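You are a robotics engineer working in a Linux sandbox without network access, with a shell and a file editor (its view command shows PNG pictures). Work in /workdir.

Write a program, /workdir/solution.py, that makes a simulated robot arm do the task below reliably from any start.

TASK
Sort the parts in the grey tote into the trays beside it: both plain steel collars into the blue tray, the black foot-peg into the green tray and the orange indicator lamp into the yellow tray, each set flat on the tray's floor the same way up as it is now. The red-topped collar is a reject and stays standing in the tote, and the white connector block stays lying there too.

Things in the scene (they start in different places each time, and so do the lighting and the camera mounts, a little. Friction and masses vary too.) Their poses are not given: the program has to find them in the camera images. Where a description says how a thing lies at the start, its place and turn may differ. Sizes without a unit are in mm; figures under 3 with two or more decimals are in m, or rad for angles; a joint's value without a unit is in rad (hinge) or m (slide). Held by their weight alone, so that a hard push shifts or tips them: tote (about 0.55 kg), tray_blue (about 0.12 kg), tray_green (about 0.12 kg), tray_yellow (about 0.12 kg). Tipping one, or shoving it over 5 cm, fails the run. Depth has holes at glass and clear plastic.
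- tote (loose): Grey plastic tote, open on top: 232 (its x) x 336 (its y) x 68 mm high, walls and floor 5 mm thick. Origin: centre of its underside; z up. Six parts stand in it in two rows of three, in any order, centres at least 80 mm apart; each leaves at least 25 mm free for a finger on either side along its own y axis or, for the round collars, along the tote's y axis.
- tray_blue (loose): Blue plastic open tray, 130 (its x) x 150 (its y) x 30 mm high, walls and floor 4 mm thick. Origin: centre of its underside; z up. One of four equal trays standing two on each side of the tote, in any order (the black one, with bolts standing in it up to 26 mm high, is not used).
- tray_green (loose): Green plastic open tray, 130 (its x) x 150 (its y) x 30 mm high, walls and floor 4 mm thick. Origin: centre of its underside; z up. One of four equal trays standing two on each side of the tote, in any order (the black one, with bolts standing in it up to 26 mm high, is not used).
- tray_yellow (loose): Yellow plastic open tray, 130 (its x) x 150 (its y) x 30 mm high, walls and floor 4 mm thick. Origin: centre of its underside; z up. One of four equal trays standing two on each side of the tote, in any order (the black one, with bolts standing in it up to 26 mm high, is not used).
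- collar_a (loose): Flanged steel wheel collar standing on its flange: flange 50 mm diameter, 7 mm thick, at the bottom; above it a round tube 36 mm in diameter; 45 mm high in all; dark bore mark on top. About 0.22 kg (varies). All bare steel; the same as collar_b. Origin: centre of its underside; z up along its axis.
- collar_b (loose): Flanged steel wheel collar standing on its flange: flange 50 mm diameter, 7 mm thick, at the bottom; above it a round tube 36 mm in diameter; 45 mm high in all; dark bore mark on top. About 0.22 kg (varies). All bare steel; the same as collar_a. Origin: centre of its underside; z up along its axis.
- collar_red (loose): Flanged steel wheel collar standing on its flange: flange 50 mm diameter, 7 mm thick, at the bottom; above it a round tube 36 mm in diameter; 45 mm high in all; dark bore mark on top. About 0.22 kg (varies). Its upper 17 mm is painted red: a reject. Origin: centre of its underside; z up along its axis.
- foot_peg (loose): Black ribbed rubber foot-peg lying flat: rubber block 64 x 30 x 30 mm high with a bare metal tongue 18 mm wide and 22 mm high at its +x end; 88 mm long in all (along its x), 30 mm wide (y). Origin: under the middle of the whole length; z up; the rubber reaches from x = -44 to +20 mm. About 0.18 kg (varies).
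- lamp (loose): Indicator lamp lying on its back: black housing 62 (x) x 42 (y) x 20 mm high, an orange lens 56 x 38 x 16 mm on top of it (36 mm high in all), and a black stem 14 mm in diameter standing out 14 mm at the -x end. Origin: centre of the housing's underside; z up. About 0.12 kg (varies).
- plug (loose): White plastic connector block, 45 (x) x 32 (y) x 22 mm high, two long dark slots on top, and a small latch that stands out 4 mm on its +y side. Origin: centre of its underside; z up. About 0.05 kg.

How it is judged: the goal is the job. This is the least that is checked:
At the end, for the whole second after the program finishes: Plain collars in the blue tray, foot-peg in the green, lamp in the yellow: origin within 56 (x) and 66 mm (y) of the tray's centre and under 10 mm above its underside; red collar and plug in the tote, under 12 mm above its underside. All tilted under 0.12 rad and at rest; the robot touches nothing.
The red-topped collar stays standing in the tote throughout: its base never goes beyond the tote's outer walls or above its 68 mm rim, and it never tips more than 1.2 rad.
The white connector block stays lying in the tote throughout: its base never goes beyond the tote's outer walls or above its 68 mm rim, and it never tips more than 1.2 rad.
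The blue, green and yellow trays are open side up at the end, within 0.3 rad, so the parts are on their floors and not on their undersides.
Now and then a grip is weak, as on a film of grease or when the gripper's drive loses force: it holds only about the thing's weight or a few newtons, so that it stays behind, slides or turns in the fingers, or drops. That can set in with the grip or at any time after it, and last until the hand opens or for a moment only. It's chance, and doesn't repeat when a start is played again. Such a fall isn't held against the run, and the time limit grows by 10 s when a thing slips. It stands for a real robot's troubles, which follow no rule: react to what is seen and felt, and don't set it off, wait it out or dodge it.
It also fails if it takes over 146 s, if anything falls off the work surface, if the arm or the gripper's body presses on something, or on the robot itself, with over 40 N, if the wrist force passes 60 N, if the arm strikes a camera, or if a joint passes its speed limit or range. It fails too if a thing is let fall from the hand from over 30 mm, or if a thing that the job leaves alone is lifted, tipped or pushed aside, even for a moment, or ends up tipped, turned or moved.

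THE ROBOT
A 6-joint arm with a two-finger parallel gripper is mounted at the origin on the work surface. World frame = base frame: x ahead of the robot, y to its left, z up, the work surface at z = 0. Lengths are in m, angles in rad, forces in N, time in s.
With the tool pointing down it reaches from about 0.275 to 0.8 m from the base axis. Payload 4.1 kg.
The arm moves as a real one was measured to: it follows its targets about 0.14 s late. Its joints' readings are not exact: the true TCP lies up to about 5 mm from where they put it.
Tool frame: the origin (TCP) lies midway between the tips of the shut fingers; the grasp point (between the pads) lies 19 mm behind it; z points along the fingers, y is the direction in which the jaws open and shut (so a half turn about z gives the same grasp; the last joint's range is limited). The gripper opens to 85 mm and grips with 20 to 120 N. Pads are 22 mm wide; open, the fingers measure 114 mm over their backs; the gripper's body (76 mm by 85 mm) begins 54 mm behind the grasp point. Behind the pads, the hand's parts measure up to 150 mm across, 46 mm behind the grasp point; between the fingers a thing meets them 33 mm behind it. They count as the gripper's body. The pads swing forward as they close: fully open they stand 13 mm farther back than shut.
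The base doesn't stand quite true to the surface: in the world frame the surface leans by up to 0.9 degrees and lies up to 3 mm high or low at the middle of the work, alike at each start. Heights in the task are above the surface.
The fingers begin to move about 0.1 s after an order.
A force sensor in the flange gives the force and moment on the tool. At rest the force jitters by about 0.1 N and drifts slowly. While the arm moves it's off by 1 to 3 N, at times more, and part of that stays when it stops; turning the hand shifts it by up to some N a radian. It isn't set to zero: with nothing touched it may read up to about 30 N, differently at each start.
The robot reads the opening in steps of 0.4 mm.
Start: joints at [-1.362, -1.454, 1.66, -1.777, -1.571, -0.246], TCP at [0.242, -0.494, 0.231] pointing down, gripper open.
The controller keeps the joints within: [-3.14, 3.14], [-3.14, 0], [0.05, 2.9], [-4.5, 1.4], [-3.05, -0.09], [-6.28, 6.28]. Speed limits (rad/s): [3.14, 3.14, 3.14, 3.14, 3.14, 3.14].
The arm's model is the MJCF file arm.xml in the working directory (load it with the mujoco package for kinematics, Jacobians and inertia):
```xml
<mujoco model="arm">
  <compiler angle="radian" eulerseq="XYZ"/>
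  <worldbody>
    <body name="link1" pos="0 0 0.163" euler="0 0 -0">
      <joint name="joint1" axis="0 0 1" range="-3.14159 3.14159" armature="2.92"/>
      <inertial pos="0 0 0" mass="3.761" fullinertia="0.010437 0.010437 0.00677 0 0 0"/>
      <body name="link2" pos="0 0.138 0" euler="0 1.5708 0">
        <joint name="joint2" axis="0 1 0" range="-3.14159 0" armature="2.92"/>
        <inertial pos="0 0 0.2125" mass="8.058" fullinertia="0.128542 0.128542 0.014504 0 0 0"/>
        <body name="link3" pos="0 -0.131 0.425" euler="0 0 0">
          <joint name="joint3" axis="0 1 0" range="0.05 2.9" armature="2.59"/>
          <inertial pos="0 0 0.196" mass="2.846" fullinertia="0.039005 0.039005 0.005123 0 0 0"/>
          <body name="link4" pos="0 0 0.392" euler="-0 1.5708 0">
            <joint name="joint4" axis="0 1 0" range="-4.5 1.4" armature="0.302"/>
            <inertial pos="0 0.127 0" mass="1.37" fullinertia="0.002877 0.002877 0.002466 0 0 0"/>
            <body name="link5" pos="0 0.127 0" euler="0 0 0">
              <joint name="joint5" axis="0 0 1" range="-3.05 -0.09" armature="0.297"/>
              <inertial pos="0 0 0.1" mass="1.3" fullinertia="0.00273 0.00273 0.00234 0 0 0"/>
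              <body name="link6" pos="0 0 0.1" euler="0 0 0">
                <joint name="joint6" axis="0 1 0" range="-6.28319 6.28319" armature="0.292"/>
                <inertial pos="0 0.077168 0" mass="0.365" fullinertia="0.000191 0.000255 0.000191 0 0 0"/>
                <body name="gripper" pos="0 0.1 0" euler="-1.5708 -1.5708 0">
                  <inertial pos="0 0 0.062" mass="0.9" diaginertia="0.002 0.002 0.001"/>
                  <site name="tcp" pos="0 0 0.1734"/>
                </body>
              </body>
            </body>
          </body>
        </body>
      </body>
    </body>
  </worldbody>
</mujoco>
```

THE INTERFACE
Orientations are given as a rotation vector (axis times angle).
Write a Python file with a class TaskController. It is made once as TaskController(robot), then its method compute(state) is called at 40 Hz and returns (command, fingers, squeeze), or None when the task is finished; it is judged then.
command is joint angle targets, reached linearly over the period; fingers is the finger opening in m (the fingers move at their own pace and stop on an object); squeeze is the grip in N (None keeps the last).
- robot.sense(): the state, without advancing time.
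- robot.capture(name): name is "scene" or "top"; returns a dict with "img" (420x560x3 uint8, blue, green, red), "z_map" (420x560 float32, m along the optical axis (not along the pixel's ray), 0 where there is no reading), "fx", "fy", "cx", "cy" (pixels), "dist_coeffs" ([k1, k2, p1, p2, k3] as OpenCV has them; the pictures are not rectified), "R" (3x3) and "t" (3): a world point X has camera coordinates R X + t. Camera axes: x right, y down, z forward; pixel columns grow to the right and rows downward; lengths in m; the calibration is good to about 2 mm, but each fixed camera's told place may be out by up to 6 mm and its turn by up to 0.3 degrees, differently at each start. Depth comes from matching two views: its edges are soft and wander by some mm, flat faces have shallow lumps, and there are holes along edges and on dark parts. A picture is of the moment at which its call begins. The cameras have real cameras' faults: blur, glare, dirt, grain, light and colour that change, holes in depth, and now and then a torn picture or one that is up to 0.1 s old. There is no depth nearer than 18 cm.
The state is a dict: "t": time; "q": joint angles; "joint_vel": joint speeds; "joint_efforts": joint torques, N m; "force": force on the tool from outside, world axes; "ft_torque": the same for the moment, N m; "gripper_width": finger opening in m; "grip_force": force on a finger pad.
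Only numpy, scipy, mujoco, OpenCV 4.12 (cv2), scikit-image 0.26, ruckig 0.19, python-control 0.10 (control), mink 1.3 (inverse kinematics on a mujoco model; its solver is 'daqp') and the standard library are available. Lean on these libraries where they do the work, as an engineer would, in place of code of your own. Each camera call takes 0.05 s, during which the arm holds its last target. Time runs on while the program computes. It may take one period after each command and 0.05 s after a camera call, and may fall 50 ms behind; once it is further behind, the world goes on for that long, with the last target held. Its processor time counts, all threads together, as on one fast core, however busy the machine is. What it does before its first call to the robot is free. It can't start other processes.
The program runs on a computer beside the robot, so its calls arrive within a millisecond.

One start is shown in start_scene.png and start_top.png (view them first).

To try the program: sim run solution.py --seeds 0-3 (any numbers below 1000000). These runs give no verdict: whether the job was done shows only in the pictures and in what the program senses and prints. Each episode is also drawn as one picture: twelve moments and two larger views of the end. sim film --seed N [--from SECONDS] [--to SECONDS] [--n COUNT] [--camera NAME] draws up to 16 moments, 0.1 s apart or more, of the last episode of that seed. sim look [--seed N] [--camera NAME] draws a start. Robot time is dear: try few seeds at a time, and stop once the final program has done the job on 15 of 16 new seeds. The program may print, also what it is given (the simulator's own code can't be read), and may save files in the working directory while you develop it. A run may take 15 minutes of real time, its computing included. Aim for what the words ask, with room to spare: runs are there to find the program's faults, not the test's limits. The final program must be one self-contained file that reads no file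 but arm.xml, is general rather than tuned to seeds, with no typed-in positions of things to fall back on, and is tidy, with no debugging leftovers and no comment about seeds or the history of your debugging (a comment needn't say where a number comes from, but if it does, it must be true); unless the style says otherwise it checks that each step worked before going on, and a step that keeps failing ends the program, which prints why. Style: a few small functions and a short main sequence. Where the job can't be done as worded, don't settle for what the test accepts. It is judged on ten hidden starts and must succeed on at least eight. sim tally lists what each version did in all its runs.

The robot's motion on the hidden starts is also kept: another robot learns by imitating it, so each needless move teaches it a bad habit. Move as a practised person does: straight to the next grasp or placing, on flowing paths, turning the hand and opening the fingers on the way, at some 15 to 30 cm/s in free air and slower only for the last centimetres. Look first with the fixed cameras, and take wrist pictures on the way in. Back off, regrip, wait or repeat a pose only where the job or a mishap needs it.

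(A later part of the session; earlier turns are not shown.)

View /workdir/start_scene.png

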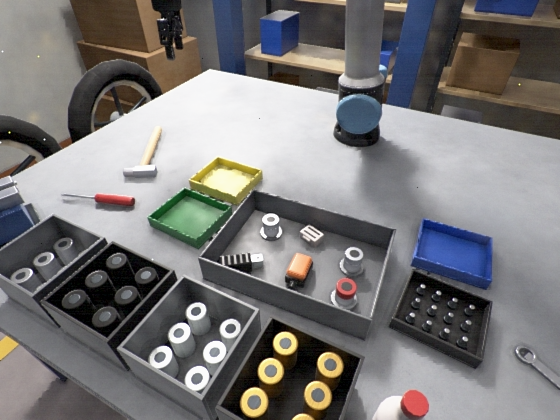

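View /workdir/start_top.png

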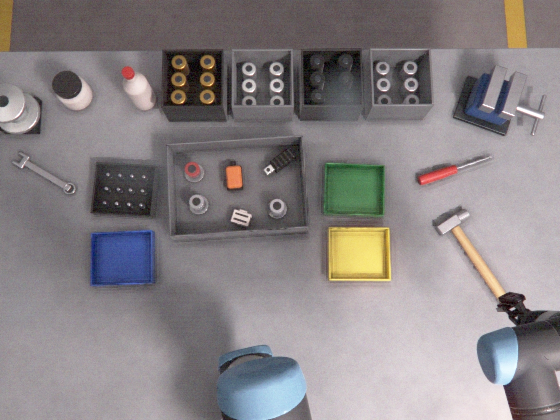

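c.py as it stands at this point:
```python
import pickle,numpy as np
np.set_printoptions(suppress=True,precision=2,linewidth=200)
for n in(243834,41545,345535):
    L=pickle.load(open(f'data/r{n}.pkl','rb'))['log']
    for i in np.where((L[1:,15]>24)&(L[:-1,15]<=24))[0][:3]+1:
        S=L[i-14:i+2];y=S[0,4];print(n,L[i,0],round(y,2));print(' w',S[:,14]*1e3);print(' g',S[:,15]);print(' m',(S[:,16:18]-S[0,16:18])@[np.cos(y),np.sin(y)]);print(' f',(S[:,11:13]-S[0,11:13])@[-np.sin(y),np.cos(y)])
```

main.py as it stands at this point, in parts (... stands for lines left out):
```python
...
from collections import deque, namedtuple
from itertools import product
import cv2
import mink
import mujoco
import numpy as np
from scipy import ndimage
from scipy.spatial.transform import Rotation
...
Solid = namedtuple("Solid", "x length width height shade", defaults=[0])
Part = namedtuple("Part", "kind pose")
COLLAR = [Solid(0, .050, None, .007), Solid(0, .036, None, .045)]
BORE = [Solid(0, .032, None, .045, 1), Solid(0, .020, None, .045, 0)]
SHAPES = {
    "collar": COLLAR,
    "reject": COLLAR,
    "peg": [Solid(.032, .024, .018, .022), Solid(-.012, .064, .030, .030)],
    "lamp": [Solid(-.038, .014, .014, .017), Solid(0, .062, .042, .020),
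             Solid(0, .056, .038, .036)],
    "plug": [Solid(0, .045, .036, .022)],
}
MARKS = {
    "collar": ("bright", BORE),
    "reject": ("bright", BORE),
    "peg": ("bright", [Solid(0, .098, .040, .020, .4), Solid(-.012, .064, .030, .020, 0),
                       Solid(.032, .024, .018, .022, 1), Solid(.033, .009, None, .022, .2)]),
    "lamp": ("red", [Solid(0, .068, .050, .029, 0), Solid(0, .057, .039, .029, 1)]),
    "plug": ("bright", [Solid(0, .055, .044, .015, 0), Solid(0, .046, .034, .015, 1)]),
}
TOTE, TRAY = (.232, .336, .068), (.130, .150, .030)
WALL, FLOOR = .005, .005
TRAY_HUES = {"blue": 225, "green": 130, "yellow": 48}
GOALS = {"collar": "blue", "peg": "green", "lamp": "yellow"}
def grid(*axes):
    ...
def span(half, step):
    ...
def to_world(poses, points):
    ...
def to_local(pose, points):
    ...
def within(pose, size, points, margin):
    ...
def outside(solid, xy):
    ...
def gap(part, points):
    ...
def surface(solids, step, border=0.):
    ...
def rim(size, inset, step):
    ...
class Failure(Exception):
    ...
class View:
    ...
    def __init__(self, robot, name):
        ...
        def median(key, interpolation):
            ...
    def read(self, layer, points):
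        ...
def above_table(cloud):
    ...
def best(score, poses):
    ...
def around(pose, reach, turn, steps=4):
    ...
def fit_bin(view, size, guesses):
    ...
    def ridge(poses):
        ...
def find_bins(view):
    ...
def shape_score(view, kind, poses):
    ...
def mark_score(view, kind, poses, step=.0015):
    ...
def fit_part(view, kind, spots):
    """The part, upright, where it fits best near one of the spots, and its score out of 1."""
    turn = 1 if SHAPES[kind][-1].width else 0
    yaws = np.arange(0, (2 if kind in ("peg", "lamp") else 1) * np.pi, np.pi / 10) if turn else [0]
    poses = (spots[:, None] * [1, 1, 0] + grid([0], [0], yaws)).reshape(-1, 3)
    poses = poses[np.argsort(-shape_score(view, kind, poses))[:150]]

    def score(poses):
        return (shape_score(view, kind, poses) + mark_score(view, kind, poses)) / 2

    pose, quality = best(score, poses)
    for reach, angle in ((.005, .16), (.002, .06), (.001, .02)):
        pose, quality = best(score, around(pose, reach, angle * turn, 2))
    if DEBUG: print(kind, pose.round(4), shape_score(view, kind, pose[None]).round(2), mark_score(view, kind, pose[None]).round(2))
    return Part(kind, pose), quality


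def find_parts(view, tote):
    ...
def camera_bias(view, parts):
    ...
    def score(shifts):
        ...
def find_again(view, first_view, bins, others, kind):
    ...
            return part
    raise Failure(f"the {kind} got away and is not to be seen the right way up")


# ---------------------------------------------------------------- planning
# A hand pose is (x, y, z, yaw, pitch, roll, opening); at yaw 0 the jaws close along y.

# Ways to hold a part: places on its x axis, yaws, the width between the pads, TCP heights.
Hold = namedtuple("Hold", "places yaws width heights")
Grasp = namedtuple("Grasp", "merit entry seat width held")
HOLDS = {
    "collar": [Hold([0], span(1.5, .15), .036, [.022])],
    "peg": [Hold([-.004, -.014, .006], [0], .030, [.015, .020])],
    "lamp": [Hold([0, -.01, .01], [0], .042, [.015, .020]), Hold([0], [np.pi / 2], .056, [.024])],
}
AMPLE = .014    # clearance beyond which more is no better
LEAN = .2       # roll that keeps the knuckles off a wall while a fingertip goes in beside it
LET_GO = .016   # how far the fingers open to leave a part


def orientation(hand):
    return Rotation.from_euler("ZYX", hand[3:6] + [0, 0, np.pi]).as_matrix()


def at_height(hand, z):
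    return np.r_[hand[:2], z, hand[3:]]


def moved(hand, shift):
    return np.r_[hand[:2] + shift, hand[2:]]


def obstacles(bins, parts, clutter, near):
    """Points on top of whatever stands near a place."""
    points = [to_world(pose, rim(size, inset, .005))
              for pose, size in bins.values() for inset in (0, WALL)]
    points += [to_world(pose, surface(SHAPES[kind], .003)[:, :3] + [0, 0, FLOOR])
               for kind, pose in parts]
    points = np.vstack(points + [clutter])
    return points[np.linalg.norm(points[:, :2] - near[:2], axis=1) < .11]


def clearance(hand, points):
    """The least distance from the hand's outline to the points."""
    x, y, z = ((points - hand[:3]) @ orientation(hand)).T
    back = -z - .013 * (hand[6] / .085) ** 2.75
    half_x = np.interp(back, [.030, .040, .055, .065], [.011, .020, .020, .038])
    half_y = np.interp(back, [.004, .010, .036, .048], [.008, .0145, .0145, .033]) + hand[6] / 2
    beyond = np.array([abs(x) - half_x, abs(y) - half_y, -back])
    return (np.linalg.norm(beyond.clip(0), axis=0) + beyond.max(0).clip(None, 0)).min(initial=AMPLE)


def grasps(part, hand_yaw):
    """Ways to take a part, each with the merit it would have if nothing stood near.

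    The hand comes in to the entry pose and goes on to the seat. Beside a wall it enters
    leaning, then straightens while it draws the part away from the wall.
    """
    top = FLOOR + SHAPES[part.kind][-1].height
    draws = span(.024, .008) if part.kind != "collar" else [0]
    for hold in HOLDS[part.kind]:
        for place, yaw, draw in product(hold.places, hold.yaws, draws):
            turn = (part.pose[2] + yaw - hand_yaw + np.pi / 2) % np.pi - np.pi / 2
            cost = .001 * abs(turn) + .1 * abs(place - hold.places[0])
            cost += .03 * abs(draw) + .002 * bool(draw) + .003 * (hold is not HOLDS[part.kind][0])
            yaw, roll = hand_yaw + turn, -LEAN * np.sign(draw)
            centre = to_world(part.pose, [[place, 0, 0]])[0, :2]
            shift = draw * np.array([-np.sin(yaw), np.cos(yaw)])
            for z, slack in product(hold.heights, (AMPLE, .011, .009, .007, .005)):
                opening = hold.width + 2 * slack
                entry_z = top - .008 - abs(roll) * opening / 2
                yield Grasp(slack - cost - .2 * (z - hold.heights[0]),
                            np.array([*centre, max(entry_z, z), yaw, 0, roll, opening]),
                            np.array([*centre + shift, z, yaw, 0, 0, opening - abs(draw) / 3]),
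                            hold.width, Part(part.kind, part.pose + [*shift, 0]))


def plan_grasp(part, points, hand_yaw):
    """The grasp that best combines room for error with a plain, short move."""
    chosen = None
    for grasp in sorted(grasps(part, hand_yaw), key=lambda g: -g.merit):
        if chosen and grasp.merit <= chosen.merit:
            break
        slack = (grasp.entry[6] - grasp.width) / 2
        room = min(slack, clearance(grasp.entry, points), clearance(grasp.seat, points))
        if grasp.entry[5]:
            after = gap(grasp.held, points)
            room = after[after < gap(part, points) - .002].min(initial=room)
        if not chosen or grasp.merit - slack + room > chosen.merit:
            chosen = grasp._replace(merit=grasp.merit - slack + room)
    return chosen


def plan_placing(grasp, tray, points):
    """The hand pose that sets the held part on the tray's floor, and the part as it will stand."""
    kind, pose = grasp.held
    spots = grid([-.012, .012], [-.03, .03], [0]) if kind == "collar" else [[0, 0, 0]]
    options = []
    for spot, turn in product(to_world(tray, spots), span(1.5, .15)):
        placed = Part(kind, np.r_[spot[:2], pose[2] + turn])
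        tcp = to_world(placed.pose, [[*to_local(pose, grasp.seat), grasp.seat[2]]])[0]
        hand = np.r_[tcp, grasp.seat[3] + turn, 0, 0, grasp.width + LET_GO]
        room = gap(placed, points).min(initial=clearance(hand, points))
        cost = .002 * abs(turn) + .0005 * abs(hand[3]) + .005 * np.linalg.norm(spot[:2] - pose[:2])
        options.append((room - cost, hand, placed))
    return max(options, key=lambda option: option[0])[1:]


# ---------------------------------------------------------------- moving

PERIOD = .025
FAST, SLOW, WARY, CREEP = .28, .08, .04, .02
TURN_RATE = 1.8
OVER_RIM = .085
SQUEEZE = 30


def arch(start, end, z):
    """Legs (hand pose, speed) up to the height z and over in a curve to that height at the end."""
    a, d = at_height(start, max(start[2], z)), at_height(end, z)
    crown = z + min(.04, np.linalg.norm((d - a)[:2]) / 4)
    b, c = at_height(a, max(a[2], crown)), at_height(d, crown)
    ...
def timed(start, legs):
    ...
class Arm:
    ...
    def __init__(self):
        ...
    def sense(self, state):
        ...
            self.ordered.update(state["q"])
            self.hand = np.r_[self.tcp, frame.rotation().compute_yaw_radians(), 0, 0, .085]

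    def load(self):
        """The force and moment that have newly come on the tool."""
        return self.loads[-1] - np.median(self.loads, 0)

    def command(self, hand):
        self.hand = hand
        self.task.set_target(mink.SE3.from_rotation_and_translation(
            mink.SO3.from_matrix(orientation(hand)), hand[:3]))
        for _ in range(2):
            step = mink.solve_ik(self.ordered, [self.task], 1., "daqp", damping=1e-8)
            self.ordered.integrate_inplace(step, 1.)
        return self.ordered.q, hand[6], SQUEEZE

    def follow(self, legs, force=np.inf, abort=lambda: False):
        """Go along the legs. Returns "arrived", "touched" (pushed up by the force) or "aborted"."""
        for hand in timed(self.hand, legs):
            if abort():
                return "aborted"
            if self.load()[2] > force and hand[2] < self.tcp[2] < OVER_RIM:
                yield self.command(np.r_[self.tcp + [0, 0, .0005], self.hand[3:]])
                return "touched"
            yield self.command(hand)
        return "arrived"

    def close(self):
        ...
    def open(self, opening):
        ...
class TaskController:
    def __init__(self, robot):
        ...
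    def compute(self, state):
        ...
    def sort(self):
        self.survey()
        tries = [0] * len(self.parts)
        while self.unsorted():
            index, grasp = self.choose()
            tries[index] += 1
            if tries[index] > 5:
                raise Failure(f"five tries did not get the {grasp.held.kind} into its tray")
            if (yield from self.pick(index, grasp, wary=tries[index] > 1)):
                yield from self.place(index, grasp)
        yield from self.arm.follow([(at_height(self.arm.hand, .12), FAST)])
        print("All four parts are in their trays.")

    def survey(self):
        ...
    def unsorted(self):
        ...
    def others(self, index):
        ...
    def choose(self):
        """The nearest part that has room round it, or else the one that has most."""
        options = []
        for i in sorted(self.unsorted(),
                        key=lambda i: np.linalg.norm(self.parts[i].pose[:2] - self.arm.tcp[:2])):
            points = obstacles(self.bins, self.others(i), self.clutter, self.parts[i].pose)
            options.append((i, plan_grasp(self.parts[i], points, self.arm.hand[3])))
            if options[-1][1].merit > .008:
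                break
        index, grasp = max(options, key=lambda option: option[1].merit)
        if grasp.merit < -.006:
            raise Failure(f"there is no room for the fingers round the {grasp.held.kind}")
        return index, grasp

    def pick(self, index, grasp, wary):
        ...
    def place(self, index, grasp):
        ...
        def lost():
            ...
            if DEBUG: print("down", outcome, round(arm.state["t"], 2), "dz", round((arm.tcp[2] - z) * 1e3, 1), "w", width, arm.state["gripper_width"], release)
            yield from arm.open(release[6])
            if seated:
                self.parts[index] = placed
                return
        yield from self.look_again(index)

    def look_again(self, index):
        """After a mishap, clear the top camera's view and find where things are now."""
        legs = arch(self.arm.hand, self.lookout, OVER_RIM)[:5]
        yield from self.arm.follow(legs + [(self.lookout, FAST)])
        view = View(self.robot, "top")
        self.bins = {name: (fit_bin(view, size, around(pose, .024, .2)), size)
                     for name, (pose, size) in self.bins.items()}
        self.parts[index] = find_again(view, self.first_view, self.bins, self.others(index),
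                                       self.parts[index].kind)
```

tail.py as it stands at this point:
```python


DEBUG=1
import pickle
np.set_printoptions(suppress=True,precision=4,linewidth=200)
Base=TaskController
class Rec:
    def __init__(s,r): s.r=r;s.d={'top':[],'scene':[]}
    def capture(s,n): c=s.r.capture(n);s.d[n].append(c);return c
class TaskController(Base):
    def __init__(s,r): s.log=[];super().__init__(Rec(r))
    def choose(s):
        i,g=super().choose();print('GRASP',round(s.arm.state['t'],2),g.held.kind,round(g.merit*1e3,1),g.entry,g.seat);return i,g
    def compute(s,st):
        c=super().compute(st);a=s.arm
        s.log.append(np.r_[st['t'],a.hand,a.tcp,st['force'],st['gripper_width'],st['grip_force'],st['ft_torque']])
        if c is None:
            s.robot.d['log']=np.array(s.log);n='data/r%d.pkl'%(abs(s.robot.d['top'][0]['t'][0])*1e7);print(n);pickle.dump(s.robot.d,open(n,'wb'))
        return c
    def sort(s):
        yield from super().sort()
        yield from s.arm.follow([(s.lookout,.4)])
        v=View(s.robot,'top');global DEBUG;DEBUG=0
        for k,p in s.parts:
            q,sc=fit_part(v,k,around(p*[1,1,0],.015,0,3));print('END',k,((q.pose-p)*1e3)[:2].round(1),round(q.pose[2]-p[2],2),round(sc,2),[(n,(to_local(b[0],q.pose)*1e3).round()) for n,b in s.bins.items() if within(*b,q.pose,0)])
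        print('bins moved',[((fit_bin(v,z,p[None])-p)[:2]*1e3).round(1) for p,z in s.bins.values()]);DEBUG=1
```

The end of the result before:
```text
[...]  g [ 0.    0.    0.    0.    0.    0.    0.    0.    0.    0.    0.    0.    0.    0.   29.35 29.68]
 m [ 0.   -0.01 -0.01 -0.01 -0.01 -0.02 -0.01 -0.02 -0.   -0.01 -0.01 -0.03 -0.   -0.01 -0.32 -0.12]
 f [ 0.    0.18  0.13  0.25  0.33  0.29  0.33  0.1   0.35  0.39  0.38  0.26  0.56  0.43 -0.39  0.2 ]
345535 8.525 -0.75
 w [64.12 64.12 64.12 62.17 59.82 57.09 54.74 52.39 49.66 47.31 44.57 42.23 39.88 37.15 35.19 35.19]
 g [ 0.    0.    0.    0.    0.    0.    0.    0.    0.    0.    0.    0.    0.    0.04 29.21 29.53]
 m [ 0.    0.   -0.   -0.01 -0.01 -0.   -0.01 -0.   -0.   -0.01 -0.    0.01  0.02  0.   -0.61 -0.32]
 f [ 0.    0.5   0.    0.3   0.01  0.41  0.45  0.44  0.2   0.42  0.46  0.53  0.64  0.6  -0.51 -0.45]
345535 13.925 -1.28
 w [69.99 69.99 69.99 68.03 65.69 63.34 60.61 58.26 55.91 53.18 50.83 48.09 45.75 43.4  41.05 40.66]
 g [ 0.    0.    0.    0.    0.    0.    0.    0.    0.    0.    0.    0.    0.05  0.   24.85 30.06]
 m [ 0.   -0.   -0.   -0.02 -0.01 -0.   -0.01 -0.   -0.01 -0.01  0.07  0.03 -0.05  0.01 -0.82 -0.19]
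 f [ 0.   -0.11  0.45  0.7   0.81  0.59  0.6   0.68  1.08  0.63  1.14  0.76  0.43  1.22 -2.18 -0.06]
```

```bash
cd /workdir; cat > c2.py <<'E'
import pickle,main
from main import *
main.DEBUG=0
np.set_printoptions(suppress=True,precision=4,linewidth=200)
class R:
    def __init__(s,l): s.l=iter(l)
    def capture(s,n): return next(s.l)
ims=[]
for n in(243834,41545,345535):
    d=pickle.load(open(f'data/r{n}.pkl','rb'));L=d['log'];v=View(R(d['top'][-3:]),'top')
    for i in np.where((L[1:,15]>24)!=(L[:-1,15]>24))[0]+1:
        s=''
        if L[i,15]<24:
            p,q=max((fit_part(v,k,around(np.r_[L[i,8:10],0],.02,0)) for k in GOALS),key=lambda a:a[1]);e=(p.pose[:2]-L[i,8:10])*1e3;s=(p.kind,e.round(1),'jaw',round(e@[-np.sin(L[i,4]),np.cos(L[i,4])],1))
        print(n,L[i,0],L[i,1:5],((L[i,8:11]-L[i,1:4])*1e3).round(1),s)
    ims.append(cv2.resize(np.hstack([d['top'][k]['img'][120:320,130:460] for k in(0,-1)]),None,fx=2.8,fy=2.8))
cv2.imwrite('pics/a.png',np.vstack(ims))
E
python3 c2.py
```

View /workdir/pics/a.png

```text
243834 3.3 [ 0.4726 -0.1745  0.022  -0.9   ] [ 0.1 -0.   0.1] 
243834 5.5 [ 0.3696 -0.3293  0.0236 -1.05  ] [ 0.2 -0.2 -0.3] ('collar', array([ 3.5, -4. ]), 'jaw', np.float64(1.0))
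243834 8.075 [ 0.4842 -0.0825  0.022  -1.05  ] [ 0.1 -0.1  0.1] 
243834 10.75 [ 0.3468 -0.3898  0.0245 -1.05  ] [ 0.1 -0.2 -0.3] ('collar', array([ 0. , -2.5]), 'jaw', np.float64(-1.2))
243834 14.125 [ 0.5739 -0.1687  0.015   0.2642] [ 2.4 -2.8  3.7] 
243834 14.3 [ 0.5763 -0.1714  0.0192  0.2642] [ 0.2 -0.   0.3] ('lamp', array([-2., 28.]), 'jaw', np.float64(27.6))
41545 3.95 [ 0.559  -0.0054  0.022  -0.6   ] [ 0.1 -0.1  0.1] 
41545 6.175 [ 0.5928 -0.1674  0.0216 -1.05  ] [ 0.2 -0.1 -0.3] ('collar', array([-5.5,  6.5]), 'jaw', np.float64(-1.5))
41545 9.35 [0.6404 0.0128 0.015  0.5083] [ 2.  -1.2  2.5] 
41545 9.525 [0.6423 0.0117 0.018  0.5083] [-0.1  0.1 -0.1] ('lamp', array([-5.5,  4. ]), 'jaw', np.float64(6.2))
41545 11.45 [0.6323 0.0947 0.022  0.45  ] [0. 0. 0.] 
41545 14.15 [ 0.6186 -0.2268  0.023   1.05  ] [ 0.2 -0.  -0.2] ('collar', array([-6.,  5.]), 'jaw', np.float64(7.7))
41545 17.3 [0.5422 0.1709 0.015  0.13  ] [0.2 0.2 0.3] 
41545 19.7 [0.4252 0.3713 0.0157 0.13  ] [ 0.2  0.1 -0.4] ('peg', array([-4.5,  8. ]), 'jaw', np.float64(8.5))
345535 3.625 [ 0.4741 -0.0655  0.022  -0.75  ] [ 0.1 -0.   0.1] 
345535 6.2 [ 0.3804  0.1952  0.0222 -1.05  ] [ 0.3  0.  -0.4] ('collar', array([7., 4.]), 'jaw', np.float64(8.1))
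345535 8.525 [ 0.4771  0.0182  0.022  -0.75  ] [ 0.1 -0.1  0.1] 
345535 11.05 [ 0.3574  0.2556  0.0225 -1.05  ] [ 0.3  0.1 -0.3] ('collar', array([8.5, 4. ]), 'jaw', np.float64(9.4))
345535 13.925 [ 0.5496 -0.0437  0.015  -1.2766] [ 0.  -0.   0.1] 
345535 16.55 [ 0.5376  0.2277  0.0139 -0.8266] [ 0.2  0.1 -0.4] ('lamp', array([ 16.5, -10. ]), 'jaw', np.float64(5.4))
345535 19.575 [ 0.5775  0.0084  0.015  -0.3042] [0.4 0.2 0.4] 
345535 19.825 [ 0.5775  0.0084  0.0433 -0.3042] [ -0.4   0.1 -24.3] ('peg', array([-19. ,  22.5]), 'jaw', np.float64(15.8))
345535 21.975 [ 0.5679  0.0114  0.02   -0.3042] [0. 0. 0.] 
345535 24.875 [ 0.37   -0.3544  0.0237 -0.1542] [ 0.2 -0.3 -0.3] ('peg', array([-1., -5.]), 'jaw', np.float64(-5.1))
```

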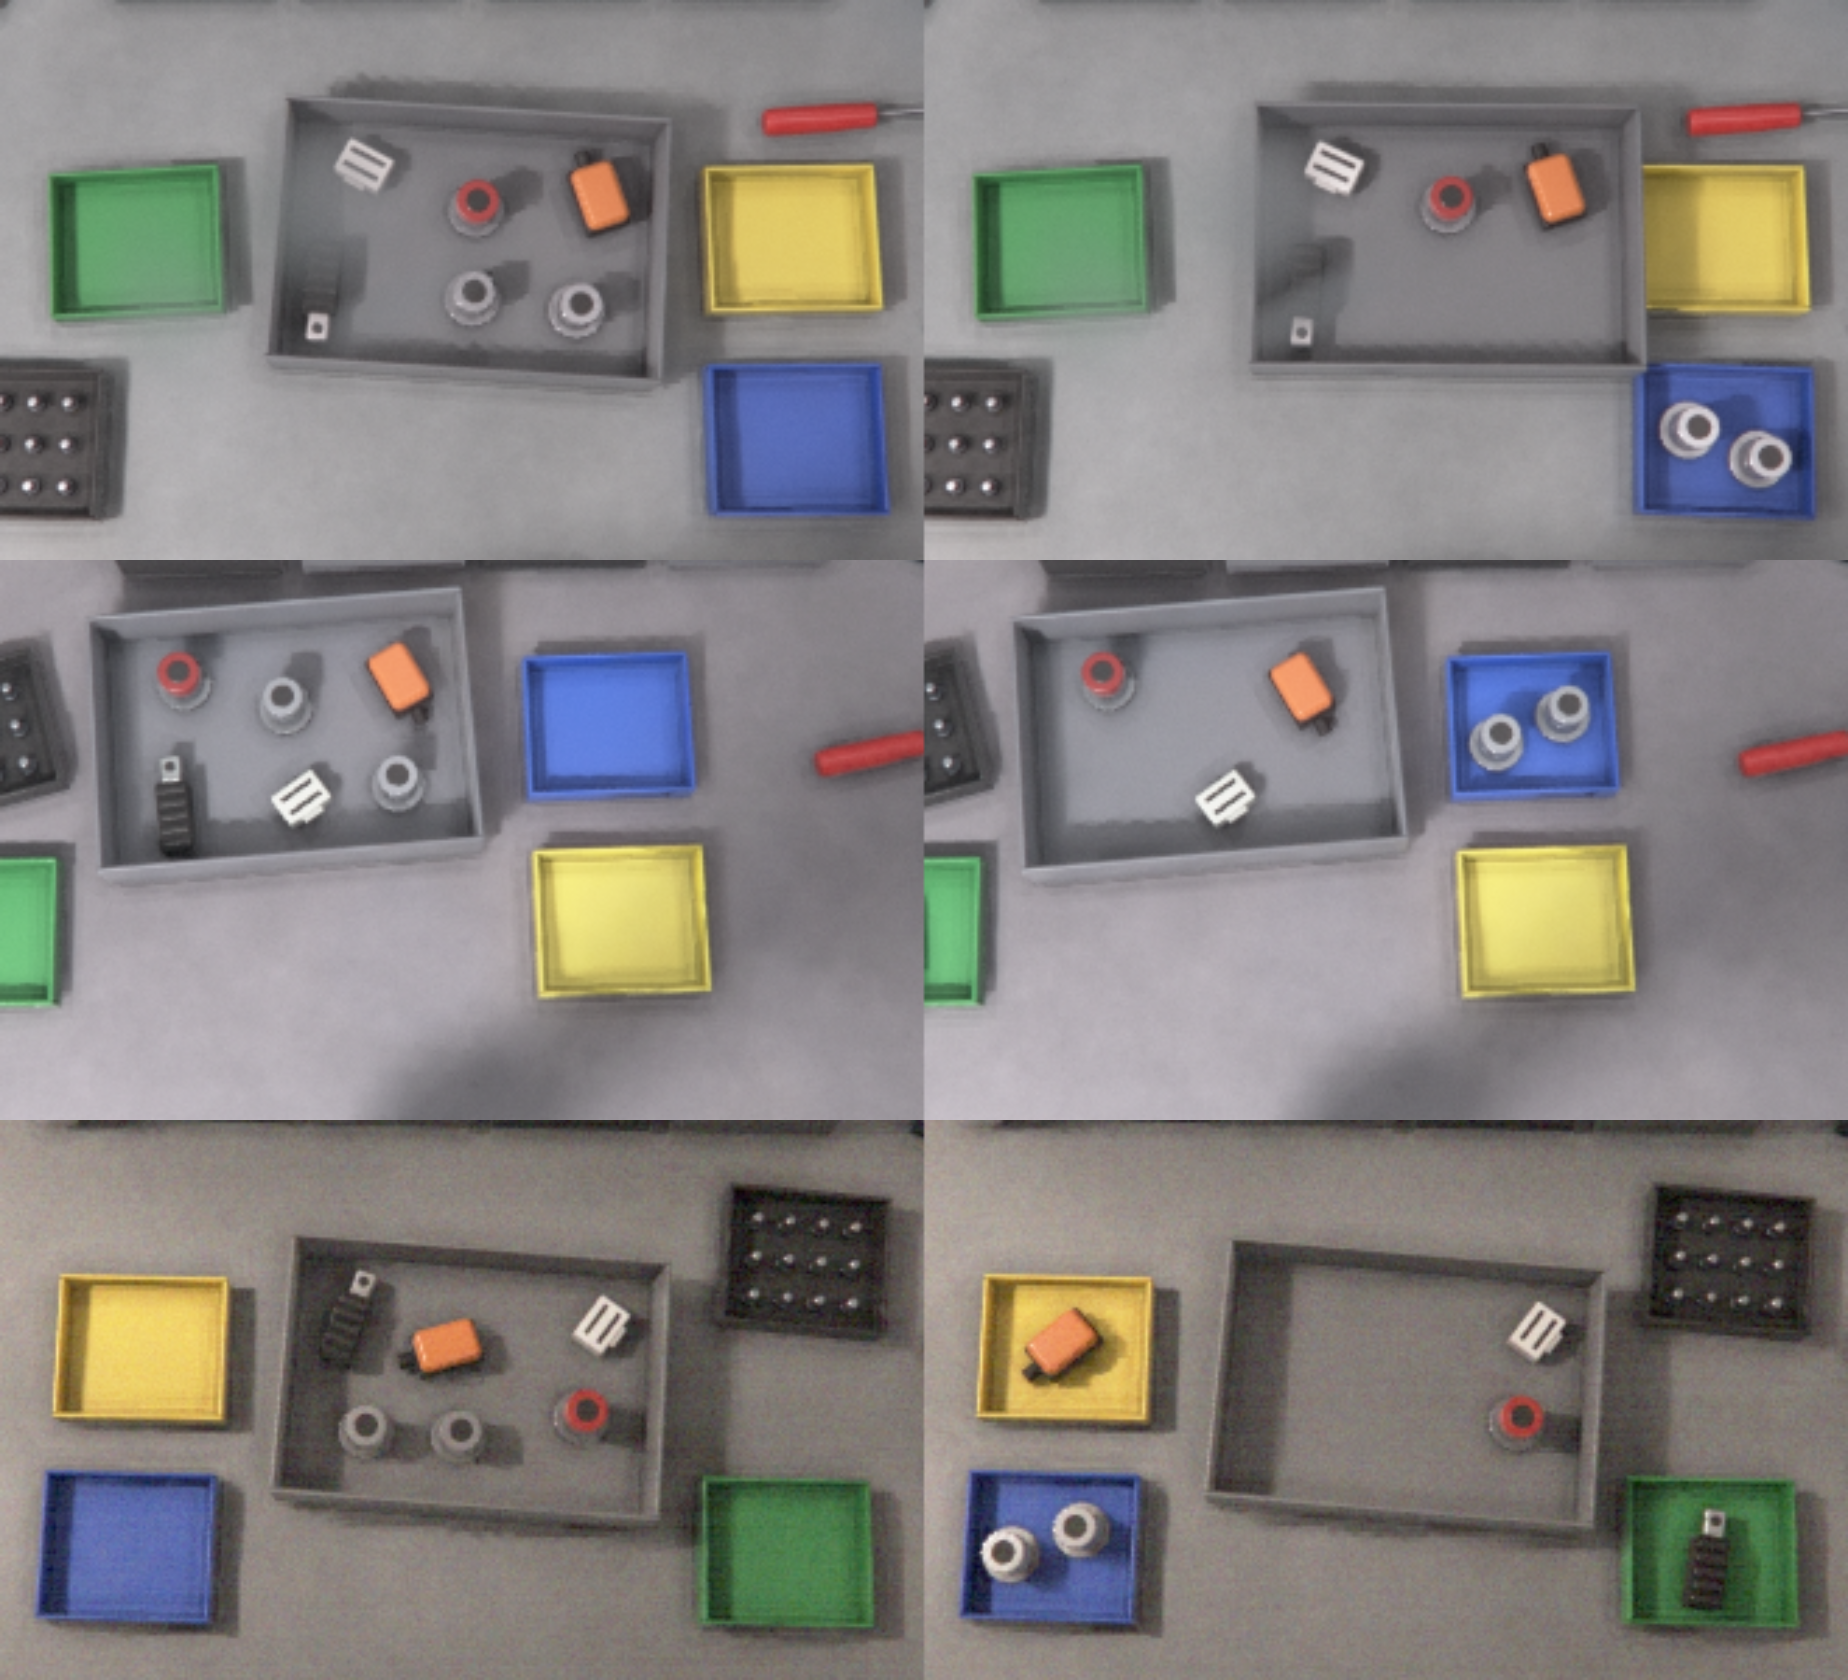

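```bash
cd /workdir; python3 - <<'E'
s=open('main.py').read()
def cut(a,b,new):
    global s
    i=s.index(a);j=s.index(b,i) if b else len(s);s=s[:i]+new+s[j:]
def rep(a,b):
    global s
    assert a in s,a
    s=s.replace(a,b)
cut('# Ways to hold a part','def orientation','''# Ways to hold a part: places on its x axis, yaws, the width between the pads, fingertip heights.
Hold = namedtuple("Hold", "places yaws width heights")
Grasp = namedtuple("Grasp", "part hand width room cost")
HOLDS = {
    "collar": [Hold([0], span(1.5, .15), .036, [.022])],
    "peg": [Hold([-.004, -.013, .005], [0], .030, [.015, .018, .021])],
    "lamp": [Hold([0, -.008, .008], [0], .042, [.015, .018, .021]),
             Hold([0], [np.pi / 2], .056, [.028])],
}
AMPLE = .014    # clearance beyond which more is no better
LET_GO = .016   # how far the fingers open to leave a part


''')
rep('def obstacles(','''def setback(opening):
    """How far the fingertips stand behind the TCP."""
    return .013 * (opening / .085) ** 2.75


def obstacles(''')
rep('-z - .013 * (hand[6] / .085) ** 2.75','-z - setback(hand[6])')
rep('def moved(hand','''def backed_off(hand, distance):
    return np.r_[hand[:3] - distance * orientation(hand)[:, 2], hand[3:]]


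def moved(hand''')
cut('def grasps(','# ---------------------------------------------------------------- moving','''def grasps(part, hand_yaw):
    """Ways to take a part. A roll leans the hand's knuckles away from a wall."""
    top = FLOOR + SHAPES[part.kind][-1].height
    rolls = [0] if part.kind == "collar" else span(.2, .1)
    for rank, hold in enumerate(HOLDS[part.kind]):
        for place, yaw, roll, z in product(hold.places, hold.yaws, rolls, hold.heights):
            turn = (part.pose[2] + yaw - hand_yaw + np.pi / 2) % np.pi - np.pi / 2
            cost = (.001 * abs(turn) + .15 * abs(place - hold.places[0]) + .015 * abs(roll)
                    + .25 * (z - hold.heights[0]) + .003 * rank)
            centre = to_world(part.pose, [[place, 0, (top + z) / 2]])[0]
            tips = backed_off(np.r_[centre, hand_yaw + turn, 0, roll], -(top - z) / 2)
            axis = np.r_[orientation(tips)[:, 2], 0, 0, 0]
            for room in (AMPLE, .012, .010, .008, .0065, .005, .004):
                opening = hold.width + 2 * room + (top - z) * abs(roll)
                if opening <= .085 and z - abs(roll) * opening / 2 > FLOOR + .008:
                    hand = np.r_[tips + axis * setback(opening), opening]
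                    yield Grasp(part, hand, hold.width, room, cost)


def plan_grasp(part, points, hand_yaw):
    """The grasp that best combines room for error with a plain, short move."""
    chosen, merit = None, -np.inf
    for grasp in sorted(grasps(part, hand_yaw), key=lambda g: g.cost - g.room):
        if grasp.room - grasp.cost <= merit:
            break
        room = min(grasp.room, clearance(grasp.hand, points))
        if room - grasp.cost > merit:
            chosen, merit = grasp._replace(room=room), room - grasp.cost
    return chosen


def plan_placing(grasp, z, tray, points):
    """The hand pose that sets the held part on the tray's floor, and the part as it will stand."""
    kind, pose = grasp.part
    spots = grid([-.012, .012], [-.03, .03], [0]) if kind == "collar" else [[0, 0, 0]]
    options = []
    for spot, turn in product(to_world(tray, spots), span(1.5, .15)):
        placed = Part(kind, np.r_[spot[:2], pose[2] + turn])
        tcp = to_world(placed.pose, [[*to_local(pose, grasp.hand), z]])[0]
        hand = np.r_[tcp, grasp.hand[3] + turn, 0, grasp.hand[5] / 2, grasp.width + LET_GO]
        room = gap(placed, points).min(initial=clearance(hand, points))
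        cost = .002 * abs(turn) + .0005 * abs(hand[3]) + .005 * np.linalg.norm(spot[:2] - pose[:2])
        options.append((room - cost, hand, placed))
    return max(options, key=lambda option: option[0])[1:]


''')
cut('        for hand in timed(self.hand, legs):','    def open(','''        for tick, hand in enumerate(timed(self.hand, legs)):
            if abort():
                return "aborted"
            if tick > 5 and hand[2] <= self.hand[2] < OVER_RIM and self.load()[2] > force:
                yield self.command(np.r_[self.tcp + [0, 0, .0005], self.hand[3:]])
                return "touched"
            yield self.command(hand)
        return "arrived"

    def close(self, width):
        """Close gently, backing off as the pads swing forward. Returns whether the grip is firm."""
        start = self.hand
        for tick in range(1, 36):
            opening = max(start[6] - .0025 * tick, 0)
            soon = max(opening - .004, width)
            rise = setback(start[6]) - setback(soon) + .05 * (start[6] - soon)
            yield self.command(backed_off(np.r_[start[:6], opening], rise))
            if self.state["grip_force"] > .8 * SQUEEZE:
                yield self.command(np.r_[self.hand[:6], 0])
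                return True
        return False

''')
rep('grasp.held.kind','grasp.part.kind')
rep('options[-1][1].merit > .008','options[-1][1].room > .011')
rep('option[1].merit','option[1].room')
rep('grasp.merit < -.006','grasp.room < -.003')
rep('wary=tries[index] > 1','retry=tries[index] > 1')
cut('    def pick(','    def look_again','''    def pick(self, index, grasp, retry):
        """Reach for the part and close on it. Returns whether it is properly held."""
        arm, kind = self.arm, grasp.part.kind
        seat = moved(grasp.hand, self.bias)
        depth = FLOOR + SHAPES[kind][-1].height - seat[2] - setback(seat[6])
        legs = arch(arm.hand, backed_off(seat, OVER_RIM - seat[2]), OVER_RIM)
        legs += [(backed_off(seat, depth + .015), FAST),
                 (seat, WARY if retry or grasp.room < .011 else SLOW)]
        outcome = yield from arm.follow(legs, force=8)
        short = arm.tcp[2] - seat[2]
        if outcome == "touched" and short > .004:
            print(f"A finger met something on the way to the {kind}.")
            if DEBUG: print(arm.state["t"], short, depth, arm.load(), arm.touched_side())
            on_part = abs(short - depth) < .009
            self.bias = self.bias + arm.touched_side() * (.005 if on_part else -.004)
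            if retry:
                yield from self.look_again(index)
            return False
        if DEBUG and outcome == "touched": print("touched near seat", short)
        firm = yield from arm.close(grasp.width)
        fits = abs(arm.state["gripper_width"] - grasp.width) < .008
        if not (firm and fits):
            print(f"The grip on the {kind} is not good.")
            if DEBUG: print(arm.state["t"], arm.state["gripper_width"], arm.state["grip_force"])
            yield from arm.open(seat[6])
            if not fits:
                yield from self.look_again(index)
        return firm and fits

    def place(self, index, grasp):
        """Carry the part to its tray, and let go once it is felt to stand on the floor."""
        arm, kind = self.arm, grasp.part.kind
        start, z, width = arm.hand, arm.hand[2], arm.state["gripper_width"]
        tray = self.bins[GOALS[kind]][0]
        points = obstacles(self.bins, self.others(index), self.clutter, tray)
        release, placed = plan_placing(grasp, z, tray, points)
        down = moved(np.r_[release[:6], 0], self.bias)

        def lost():
            return arm.state["gripper_width"] < grasp.width - .010

        press = [(at_height(down, z - .012), CREEP)]
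        legs = arch(start, down, OVER_RIM + z - FLOOR)
        legs += [(at_height(down, z + .03), FAST), (at_height(down, z + .006), SLOW)]
        outcome = yield from arm.follow(legs + press, 6, lost)
        if outcome == "touched" and arm.tcp[2] > z + .006:
            print(f"The {kind} touched down early; pressing it flat.")
            outcome = yield from arm.follow(press, 12, lost)
        if outcome == "aborted":
            print(f"The {kind} slipped out of the fingers.")
            if DEBUG: print(arm.state["t"], arm.tcp, start)
            if np.linalg.norm(arm.tcp - start[:3]) < .05:
                return
        else:
            seated = outcome == "touched" and np.linalg.norm(arm.tcp - down[:3]) < .007
            if DEBUG: print("down", outcome, round(arm.state["t"], 2), "dz", round((arm.tcp[2] - z) * 1e3, 1), "w", round(width, 4), round(arm.state["gripper_width"], 4), release)
            yield from arm.open(release[6])
            if seated:
                self.parts[index] = placed
                return
        yield from self.look_again(index)

''')
rep('if DEBUG: print(kind, pose','if DEBUG > 1: print(kind, pose')
open('main.py','w').write(s)
t=open('tail.py').read()
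t=t.replace("g.held.kind,round(g.merit*1e3,1),g.entry,g.seat","g.part.kind,round(g.room*1e3,1),g.hand")
open('tail.py','w').write(t)
E
cat > c.py <<'E'
import pickle,sys,numpy as np
np.set_printoptions(suppress=True,precision=2,linewidth=200)
for n in sys.argv[1:]:
    L=pickle.load(open(f'data/r{n}.pkl','rb'))['log']
    for i in np.where((L[1:,15]>24)&(L[:-1,15]<=24))[0]+1:
        S=L[i-13:i+3];y=S[0,4];print(n,L[i,0],round(y,2));print(' w',S[:,14]*1e3);print(' g',S[:,15]);print(' m',(S[:,16:18]-S[0,16:18])@[np.cos(y),np.sin(y)]);print(' fz',S[:,13]-S[0,13])
E
python3 - <<'E'
s=open('/workdir/main.py').read()
s=s.replace('''    def command(self, hand):''','''    def touched_side(self):
        """The direction, in x and y, from the TCP to the finger that is being pushed up."""
        across, jaws, along = orientation(self.hand).T
        force, moment = self.load().reshape(2, 3)
        return -np.sign((moment - np.cross(TOOL_LENGTH * along, force)) @ across) * jaws[:2]

    def command(self, hand):''').replace("SQUEEZE = 30","SQUEEZE = 30\nTOOL_LENGTH = .1734")
open('/workdir/main.py','w').write(s)
E
cat main.py tail.py > dev.py; sim run dev.py --seeds 0-2; python3 c.py 243834 41545 345535
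```

```text
seed 0: ran (26.44 s, 0.29 s of it while the program computed)
  peaks (forces smoothed over 0.04 s; joint_speed as a share of its limit): {'wrist_N': 24.6, 'joint_speed': 0.3}
  printed:
    scene [-0.0128 -0.0052  0.    ] 0.7957323167737145
    GRASP 0.0 collar 14.0 [ 0.4909 -0.0799  0.016  -0.75    0.      0.      0.064 ]
    down touched 6.03 dz 1.1 w 0.0352 0.0352 [ 0.3764 -0.3268  0.0222 -1.05    0.      0.      0.052 ]
    GRASP 6.18 collar 10.0 [ 0.4793 -0.1719  0.0179 -0.9     0.      0.      0.056 ]
    down touched 11.21 dz 1.2 w 0.0352 0.0352 [ 0.3536 -0.3872  0.0218 -1.05    0.      0.      0.052 ]
    GRASP 11.36 lamp 9.8 [ 0.5858 -0.1929  0.0148  0.2642  0.     -0.2     0.066 ]
    down touched 16.43 dz 1.4 w 0.0411 0.0411 [ 0.5468 -0.3596  0.0205  0.2642  0.     -0.1     0.058 ]
    GRASP 16.58 peg 4.0 [ 0.4995  0.0527  0.0194 -0.14    0.      0.2     0.0408]
    down touched 21.83 dz -1.5 w 0.0297 0.0289 [ 0.5432  0.2182  0.0209 -0.14    0.      0.1     0.046 ]
    All four parts are in their trays.
    END lamp [-1.5 -5.5] 3.15 0.75 [('yellow', array([-1., -6.]))]
    END reject [ 0. -2.] 0.0 0.8 [('tote', array([40., -6.]))]
    END collar [-2.5 -2.5] 0.3 0.78 [('blue', array([ 9., 28.]))]
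    END collar [-4.  -1.5] 0.15 0.8 [('blue', array([-16., -31.]))]
    END peg [ 0.5 -1.5] -0.03 0.72 [('green', array([ 0., -2.]))]
    END plug [ 0.5 -1.5] 0.02 0.61 [('tote', array([72., 96.]))]
    bins moved [array([-2.2,  0.7]), array([ 0.8, -1.5]), array([ 1.5, -2.2]), array([ 0.8, -1.5])]
    data/r243834.pkl
seed 1: ran (29.08 s, 0.33 s of it while the program computed)
  peaks (forces smoothed over 0.04 s; joint_speed as a share of its limit): {'wrist_N': 18.1, 'joint_speed': 0.5}
  printed:
    scene [ 0.012  -0.0098  0.    ] 0.8666952699021633
    GRASP 0.0 lamp 12.0 [ 0.6478 -0.0063  0.0137 -2.6333  0.      0.2     0.07  ]
    down touched 6.47 dz 4.5 w 0.0407 0.0407 [ 0.423  -0.2003  0.0207 -2.6333  0.      0.1     0.058 ]
    GRASP 6.62 collar 14.0 [ 0.6263  0.0996  0.016  -2.6916  0.      0.      0.064 ]
    down touched 12.12 dz -4.0 w 0.0348 0.0348 [ 0.6108 -0.1619  0.0222 -2.0916  0.      0.      0.052 ]
    GRASP 12.28 peg 14.0 [ 0.5327  0.202   0.0161 -3.0116  0.     -0.2     0.0608]
    The peg slipped out of the fingers.
    15.45 [0.5386 0.1959 0.0403] [ 0.5389  0.1959  0.0219 -3.0116  0.     -0.2     0.    ]
    GRASP 15.45 peg 14.0 [ 0.5327  0.202   0.0161 -3.0116  0.     -0.2     0.0608]
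    down touched 19.3 dz 1.0 w 0.0293 0.0293 [ 0.419   0.3786  0.0219 -3.0116  0.     -0.1     0.046 ]
    GRASP 19.45 collar 10.0 [ 0.553  -0.0005  0.0179 -2.3916  0.      0.      0.056 ]
    down touched 25.25 dz -1.1 w 0.0352 0.0352 [ 0.5887 -0.2226  0.0218 -2.0916  0.      0.      0.052 ]
    All four parts are in their trays.
    END lamp [ 2.  -0.5] -3.15 0.79 [('yellow', array([ 2., -1.]))]
    END reject [-0.5 -0.5] 0.0 0.81 [('tote', array([64., 91.]))]
    END collar [ 0.5 -0.5] -0.6 0.8 [('blue', array([12., 29.]))]
    END collar [-0.5 -1. ] -0.3 0.82 [('blue', array([-13., -31.]))]
    END peg [-2.5  2.5] 0.0 0.68 [('green', array([-3.,  2.]))]
    END plug [-1.  0.] -0.02 0.59 [('tote', array([-55.,  -8.]))]
    bins moved [array([1.5, 2.3]), array([-0.7,  0.7]), array([0. , 0.8]), array([-1.5, -0.8])]
    data/r41545.pkl
seed 2: ran (26.58 s, 0.31 s of it while the program computed)
  peaks (forces smoothed over 0.04 s; joint_speed as a share of its limit): {'wrist_N': 23.82, 'joint_speed': 0.57}
  printed:
    scene [-0.0045  0.0067  0.    ] 0.8324478908555114
    GRASP 0.0 collar 14.0 [ 0.4763 -0.0688  0.016  -0.6     0.      0.      0.064 ]
    down touched 6.16 dz -0.9 w 0.0352 0.0352 [ 0.3828  0.1918  0.0222 -1.05    0.      0.      0.052 ]
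    GRASP 6.31 peg 12.0 [ 0.5866  0.0304  0.0169 -0.3042  0.      0.2     0.0568]
    down touched 11.56 dz 4.0 w 0.0293 0.0293 [ 0.3815 -0.3571  0.0217 -0.1542  0.      0.1     0.046 ]
    GRASP 11.71 lamp 14.0 [ 0.5566 -0.056   0.0098 -1.2766  0.      0.1     0.0723]
    down touched 17.03 dz -1.6 w 0.0407 0.0407 [ 0.5486  0.2176  0.0177 -1.2766  0.      0.05    0.058 ]
    GRASP 17.18 collar 12.0 [ 0.4793  0.0149  0.017  -2.5416  0.      0.      0.06  ]
    down touched 22.01 dz -0.5 w 0.0352 0.0352 [ 0.3597  0.2522  0.022  -2.0916  0.      0.      0.052 ]
    All four parts are in their trays.
    END lamp [9.  1.5] -0.01 0.67 [('yellow', array([9., 2.]))]
    END reject [0. 0.] 0.0 0.82 [('tote', array([ -19., -102.]))]
    END collar [5. 8.] 0.45 0.82 [('blue', array([ 17., -22.]))]
    END collar [ 4.5 -1. ] -0.45 0.77 [('blue', array([-7., 29.]))]
    END peg [-3.5 -2. ] -6.25 0.75 [('green', array([-3., -2.]))]
    END plug [-0.5  1. ] -0.08 0.46 [('tote', array([  65., -116.]))]
    bins moved [array([ 2.3, -0.8]), array([ 0. , -0.7]), array([ 0.8, -2.3]), array([-0.8,  0.8])]
    data/r345535.pkl
seed 0 drawn, picture: /workdir/pics/film_15_0.png
seed 1 drawn, picture: /workdir/pics/film_15_1.png
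seed 2 drawn, picture: /workdir/pics/film_15_2.png
3 run
243834 3.6583 -0.75
 w [64.12 64.12 62.17 59.82 57.09 54.74 52.39 49.66 47.31 44.57 42.23 39.88 37.15 35.19 35.19 35.19]
 g [ 0.    0.    0.    0.    0.    0.    0.    0.    0.    0.    0.    0.48  0.   29.41 29.9  29.99]
 m [ 0.   -0.01  0.01 -0.   -0.01 -0.   -0.01 -0.   -0.    0.    0.    0.44 -0.04 -0.28  0.03  0.01]
 fz [ 0.    0.07 -0.03  0.22  0.18  0.56  0.33 -0.2  -0.25  0.01  0.08 -0.33 -0.71  6.38 -0.98 -1.22]
243834 8.9333 -0.9
 w [55.91 55.91 55.91 55.91 55.91 53.96 51.61 49.27 46.92 44.18 41.84 39.1  36.75 35.19 35.19 35.19]
 g [ 0.    0.    0.    0.    0.    0.    0.    0.    0.    0.    0.05  0.    0.4  29.85 29.98 30.01]
 m [ 0.   -0.01  0.   -0.01 -0.01  0.   -0.01 -0.01 -0.01 -0.    0.   -0.02  0.31 -0.13  0.02  0.03]
 fz [ 0.   -0.24 -0.32 -0.18  0.48  0.47  0.13  0.09  0.03  0.01 -0.12 -0.    1.16  2.17 -0.7  -0.19]
243834 14.4333 0.26
 w [66.08 66.08 66.08 64.12 61.78 59.43 56.7  54.35 51.61 49.27 46.92 44.18 41.84 41.05 41.05 41.05]
 g [ 0.    0.    0.    0.    0.    0.    0.    0.01  0.    0.03  0.    0.   17.03 29.35 29.39 29.4 ]
 m [ 0.    0.02  0.01 -0.01  0.    0.02 -0.   -0.01  0.01  0.01 -0.02 -0.05  0.18  0.02 -0.04 -0.05]
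 fz [ 0.   -0.38 -0.    0.32  0.22  0.13 -0.36 -0.21 -0.07 -0.13 -0.42 -0.38  4.55 -0.17 -0.65 -0.49]
243834 19.6833 -0.14
 w [40.66 40.66 40.66 40.66 40.66 40.66 40.66 40.66 40.66 39.1  36.75 34.02 31.67 30.11 29.72 29.72]
 g [ 0.    0.    0.    0.    0.    0.    0.    0.    0.    1.02  1.62  2.05  4.93 28.86 28.52 28.5 ]
 m [0.   0.01 0.01 0.03 0.03 0.03 0.03 0.04 0.04 0.58 0.98 1.34 0.65 1.22 1.27 1.27]
 fz [ 0.    0.81  0.91  1.3   1.37  0.99  1.22  1.19  1.56  2.37  4.93  7.07  7.62 10.26  8.53  7.71]
243834 19.9083 -0.14
 w [39.1  36.75 34.02 31.67 30.11 29.72 29.72 29.72 29.72 29.72 29.72 29.72 29.72 29.32 28.93 28.93]
 g [ 1.02  1.62  2.05  4.93 28.86 28.52 28.5  28.48 28.49 28.52 28.66 29.77 22.47 29.27 29.33 29.34]
 m [ 0.    0.4   0.75  0.07  0.64  0.69  0.68  0.62  0.55  0.23 -0.37 -1.3  -1.44 -0.73 -0.72 -0.73]
 fz [ 0.    2.56  4.7   5.25  7.89  6.16  5.34  4.21  3.82  1.52 -1.86  3.22  0.21 -4.74 -5.3  -4.71]
41545 4.175 -2.63
 w [69.99 69.99 68.03 65.69 63.34 60.61 58.26 55.91 53.18 50.83 48.09 45.75 43.4  41.05 40.66 40.66]
 g [ 0.    0.    0.    0.    0.    0.    0.    0.    0.    0.    0.    0.    0.   26.18 29.44 29.42]
 m [ 0.   -0.01  0.01  0.01  0.02  0.02  0.01  0.02  0.01  0.    0.01  0.01  0.01 -0.01  0.04  0.14]
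 fz [0.   0.22 0.87 0.79 0.49 0.61 0.67 0.74 0.8  0.44 0.21 0.44 0.64 5.74 2.23 1.29]
41545 9.525 -2.69
 w [64.12 64.12 62.17 59.82 57.09 54.74 52.39 49.66 47.31 44.57 42.23 39.88 37.15 35.19 34.8  34.8 ]
 g [ 0.    0.    0.    0.    0.    0.    0.    0.    0.    0.    0.    0.    0.   27.04 30.57 30.62]
 m [ 0.   -0.   -0.    0.   -0.   -0.01 -0.01  0.   -0.    0.   -0.01  0.   -0.   -0.27 -0.   -0.01]
 fz [ 0.    0.28  0.26 -0.28  0.07  0.19  0.09 -0.02 -0.63 -0.47 -0.05 -0.1  -0.37  3.77 -1.3  -0.56]
41545 15.1 -3.01
 w [60.61 59.04 56.7  53.96 51.61 48.88 46.53 44.18 41.45 39.1  36.36 34.02 31.67 29.32 29.32 29.32]
 g [ 0.    0.    0.    0.    0.    0.    0.    0.    0.    0.    0.    0.14  0.49 29.94 29.13 29.13]
 m [ 0.    0.   -0.01 -0.   -0.01 -0.01 -0.   -0.    0.   -0.   -0.    0.04 -0.05  0.06  0.02  0.04]
 fz [ 0.    0.27  0.68  0.78  0.34  0.07  0.36  0.06  0.4   0.35  0.11  0.02  0.09  3.87  0.8  -0.27]
41545 17.15 -3.01
 w [60.61 59.04 56.7  53.96 51.61 48.88 46.53 44.18 41.45 39.1  36.36 34.02 31.67 29.32 29.32 29.32]
 g [ 0.    0.    0.    0.    0.    0.    0.    0.    0.    0.    0.84  1.57  0.86 29.65 28.98 28.97]
 m [ 0.   -0.01 -0.01 -0.01 -0.01 -0.01 -0.01 -0.01 -0.01 -0.01 -0.49 -0.92 -0.57 -0.85 -0.87 -0.72]
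 fz [ 0.    0.13 -0.08 -0.06  0.02  0.35  0.04  0.35  0.19  0.35  0.81  3.71  2.54  6.25  2.79  2.33]
41545 22.95 -2.39
 w [55.91 55.91 55.91 55.91 55.91 53.96 51.61 49.27 46.92 44.18 41.84 39.1  36.75 35.19 35.19 35.19]
 g [ 0.    0.    0.    0.    0.    0.    0.    0.    0.    0.    0.    0.    0.   29.87 30.05 30.05]
 m [ 0.    0.    0.01 -0.    0.01  0.01 -0.    0.01  0.01  0.01  0.02  0.01  0.01 -0.    0.07  0.06]
 fz [ 0.   -0.11 -0.2  -0.47 -0.33 -0.43 -0.06 -0.26 -0.28 -0.5   0.07 -0.08 -0.23  1.46 -1.54 -0.84]
345535 3.6833 -0.6
 w [64.12 64.12 62.17 59.82 57.09 54.74 52.39 49.66 47.31 44.57 42.23 39.88 37.15 35.19 35.19 35.19]
 g [ 0.    0.    0.    0.    0.    0.    0.    0.    0.    0.    0.1   0.    0.   29.44 29.93 30.01]
 m [ 0.    0.   -0.01  0.01  0.    0.02  0.01  0.01  0.    0.01 -0.07  0.05  0.06 -0.14  0.01  0.01]
 fz [ 0.    0.09  0.12 -0.2  -0.2  -0.01  0.23 -0.22 -0.29  0.21  0.35  0.32  0.04  6.51 -0.77 -0.85]
345535 8.7583 -0.3
 w [56.7  56.7  54.74 52.39 50.05 47.7  44.97 42.62 39.88 37.54 35.19 32.45 30.11 29.32 29.32 29.32]
 g [ 0.    0.    0.    0.    0.    0.    0.    0.    0.    0.46  0.13  0.08 16.85 29.06 29.11 29.09]
 m [ 0.   -0.01 -0.    0.    0.    0.02  0.02  0.01  0.   -0.35 -0.06 -0.07 -0.19 -0.19 -0.12 -0.09]
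 fz [ 0.   -0.16  0.15 -0.21  0.32 -0.37 -0.78 -0.52 -0.09 -0.9  -0.2  -0.58  0.75 -0.95 -1.56 -1.22]
345535 14.5333 -1.28
 w [72.33 70.38 68.03 65.69 62.95 60.61 57.87 55.52 53.18 50.44 48.09 45.36 43.01 40.66 40.66 40.66]
 g [ 0.    0.    0.    0.    0.    0.    0.    0.    0.    0.03  0.    0.01  0.   24.51 29.59 29.67]
 m [ 0.    0.02  0.03  0.03  0.03  0.02  0.02  0.03  0.05 -0.05  0.03  0.    0.04 -0.45  0.01  0.07]
 fz [ 0.    0.01  0.   -0.37 -0.33 -0.01  0.12 -0.09  0.34 -0.49 -0.12  0.03 -0.29  7.01  0.75 -0.25]
345535 19.5833 -2.54
 w [59.82 59.82 59.82 58.26 55.91 53.18 50.83 48.09 45.75 43.4  40.66 38.32 35.97 35.19 35.19 35.19]
 g [ 0.    0.    0.    0.    0.    0.    0.    0.    0.    0.    0.    0.    4.74 29.95 30.03 30.03]
 m [ 0.   -0.   -0.01  0.    0.01  0.01  0.01  0.01  0.    0.01  0.02 -0.07  0.26 -0.04  0.04  0.04]
 fz [ 0.   -0.02  0.23  0.04 -0.29 -0.55 -0.6  -0.44 -0.46 -0.55 -0.35 -0.47  1.82 -0.37 -1.67 -1.38]
```

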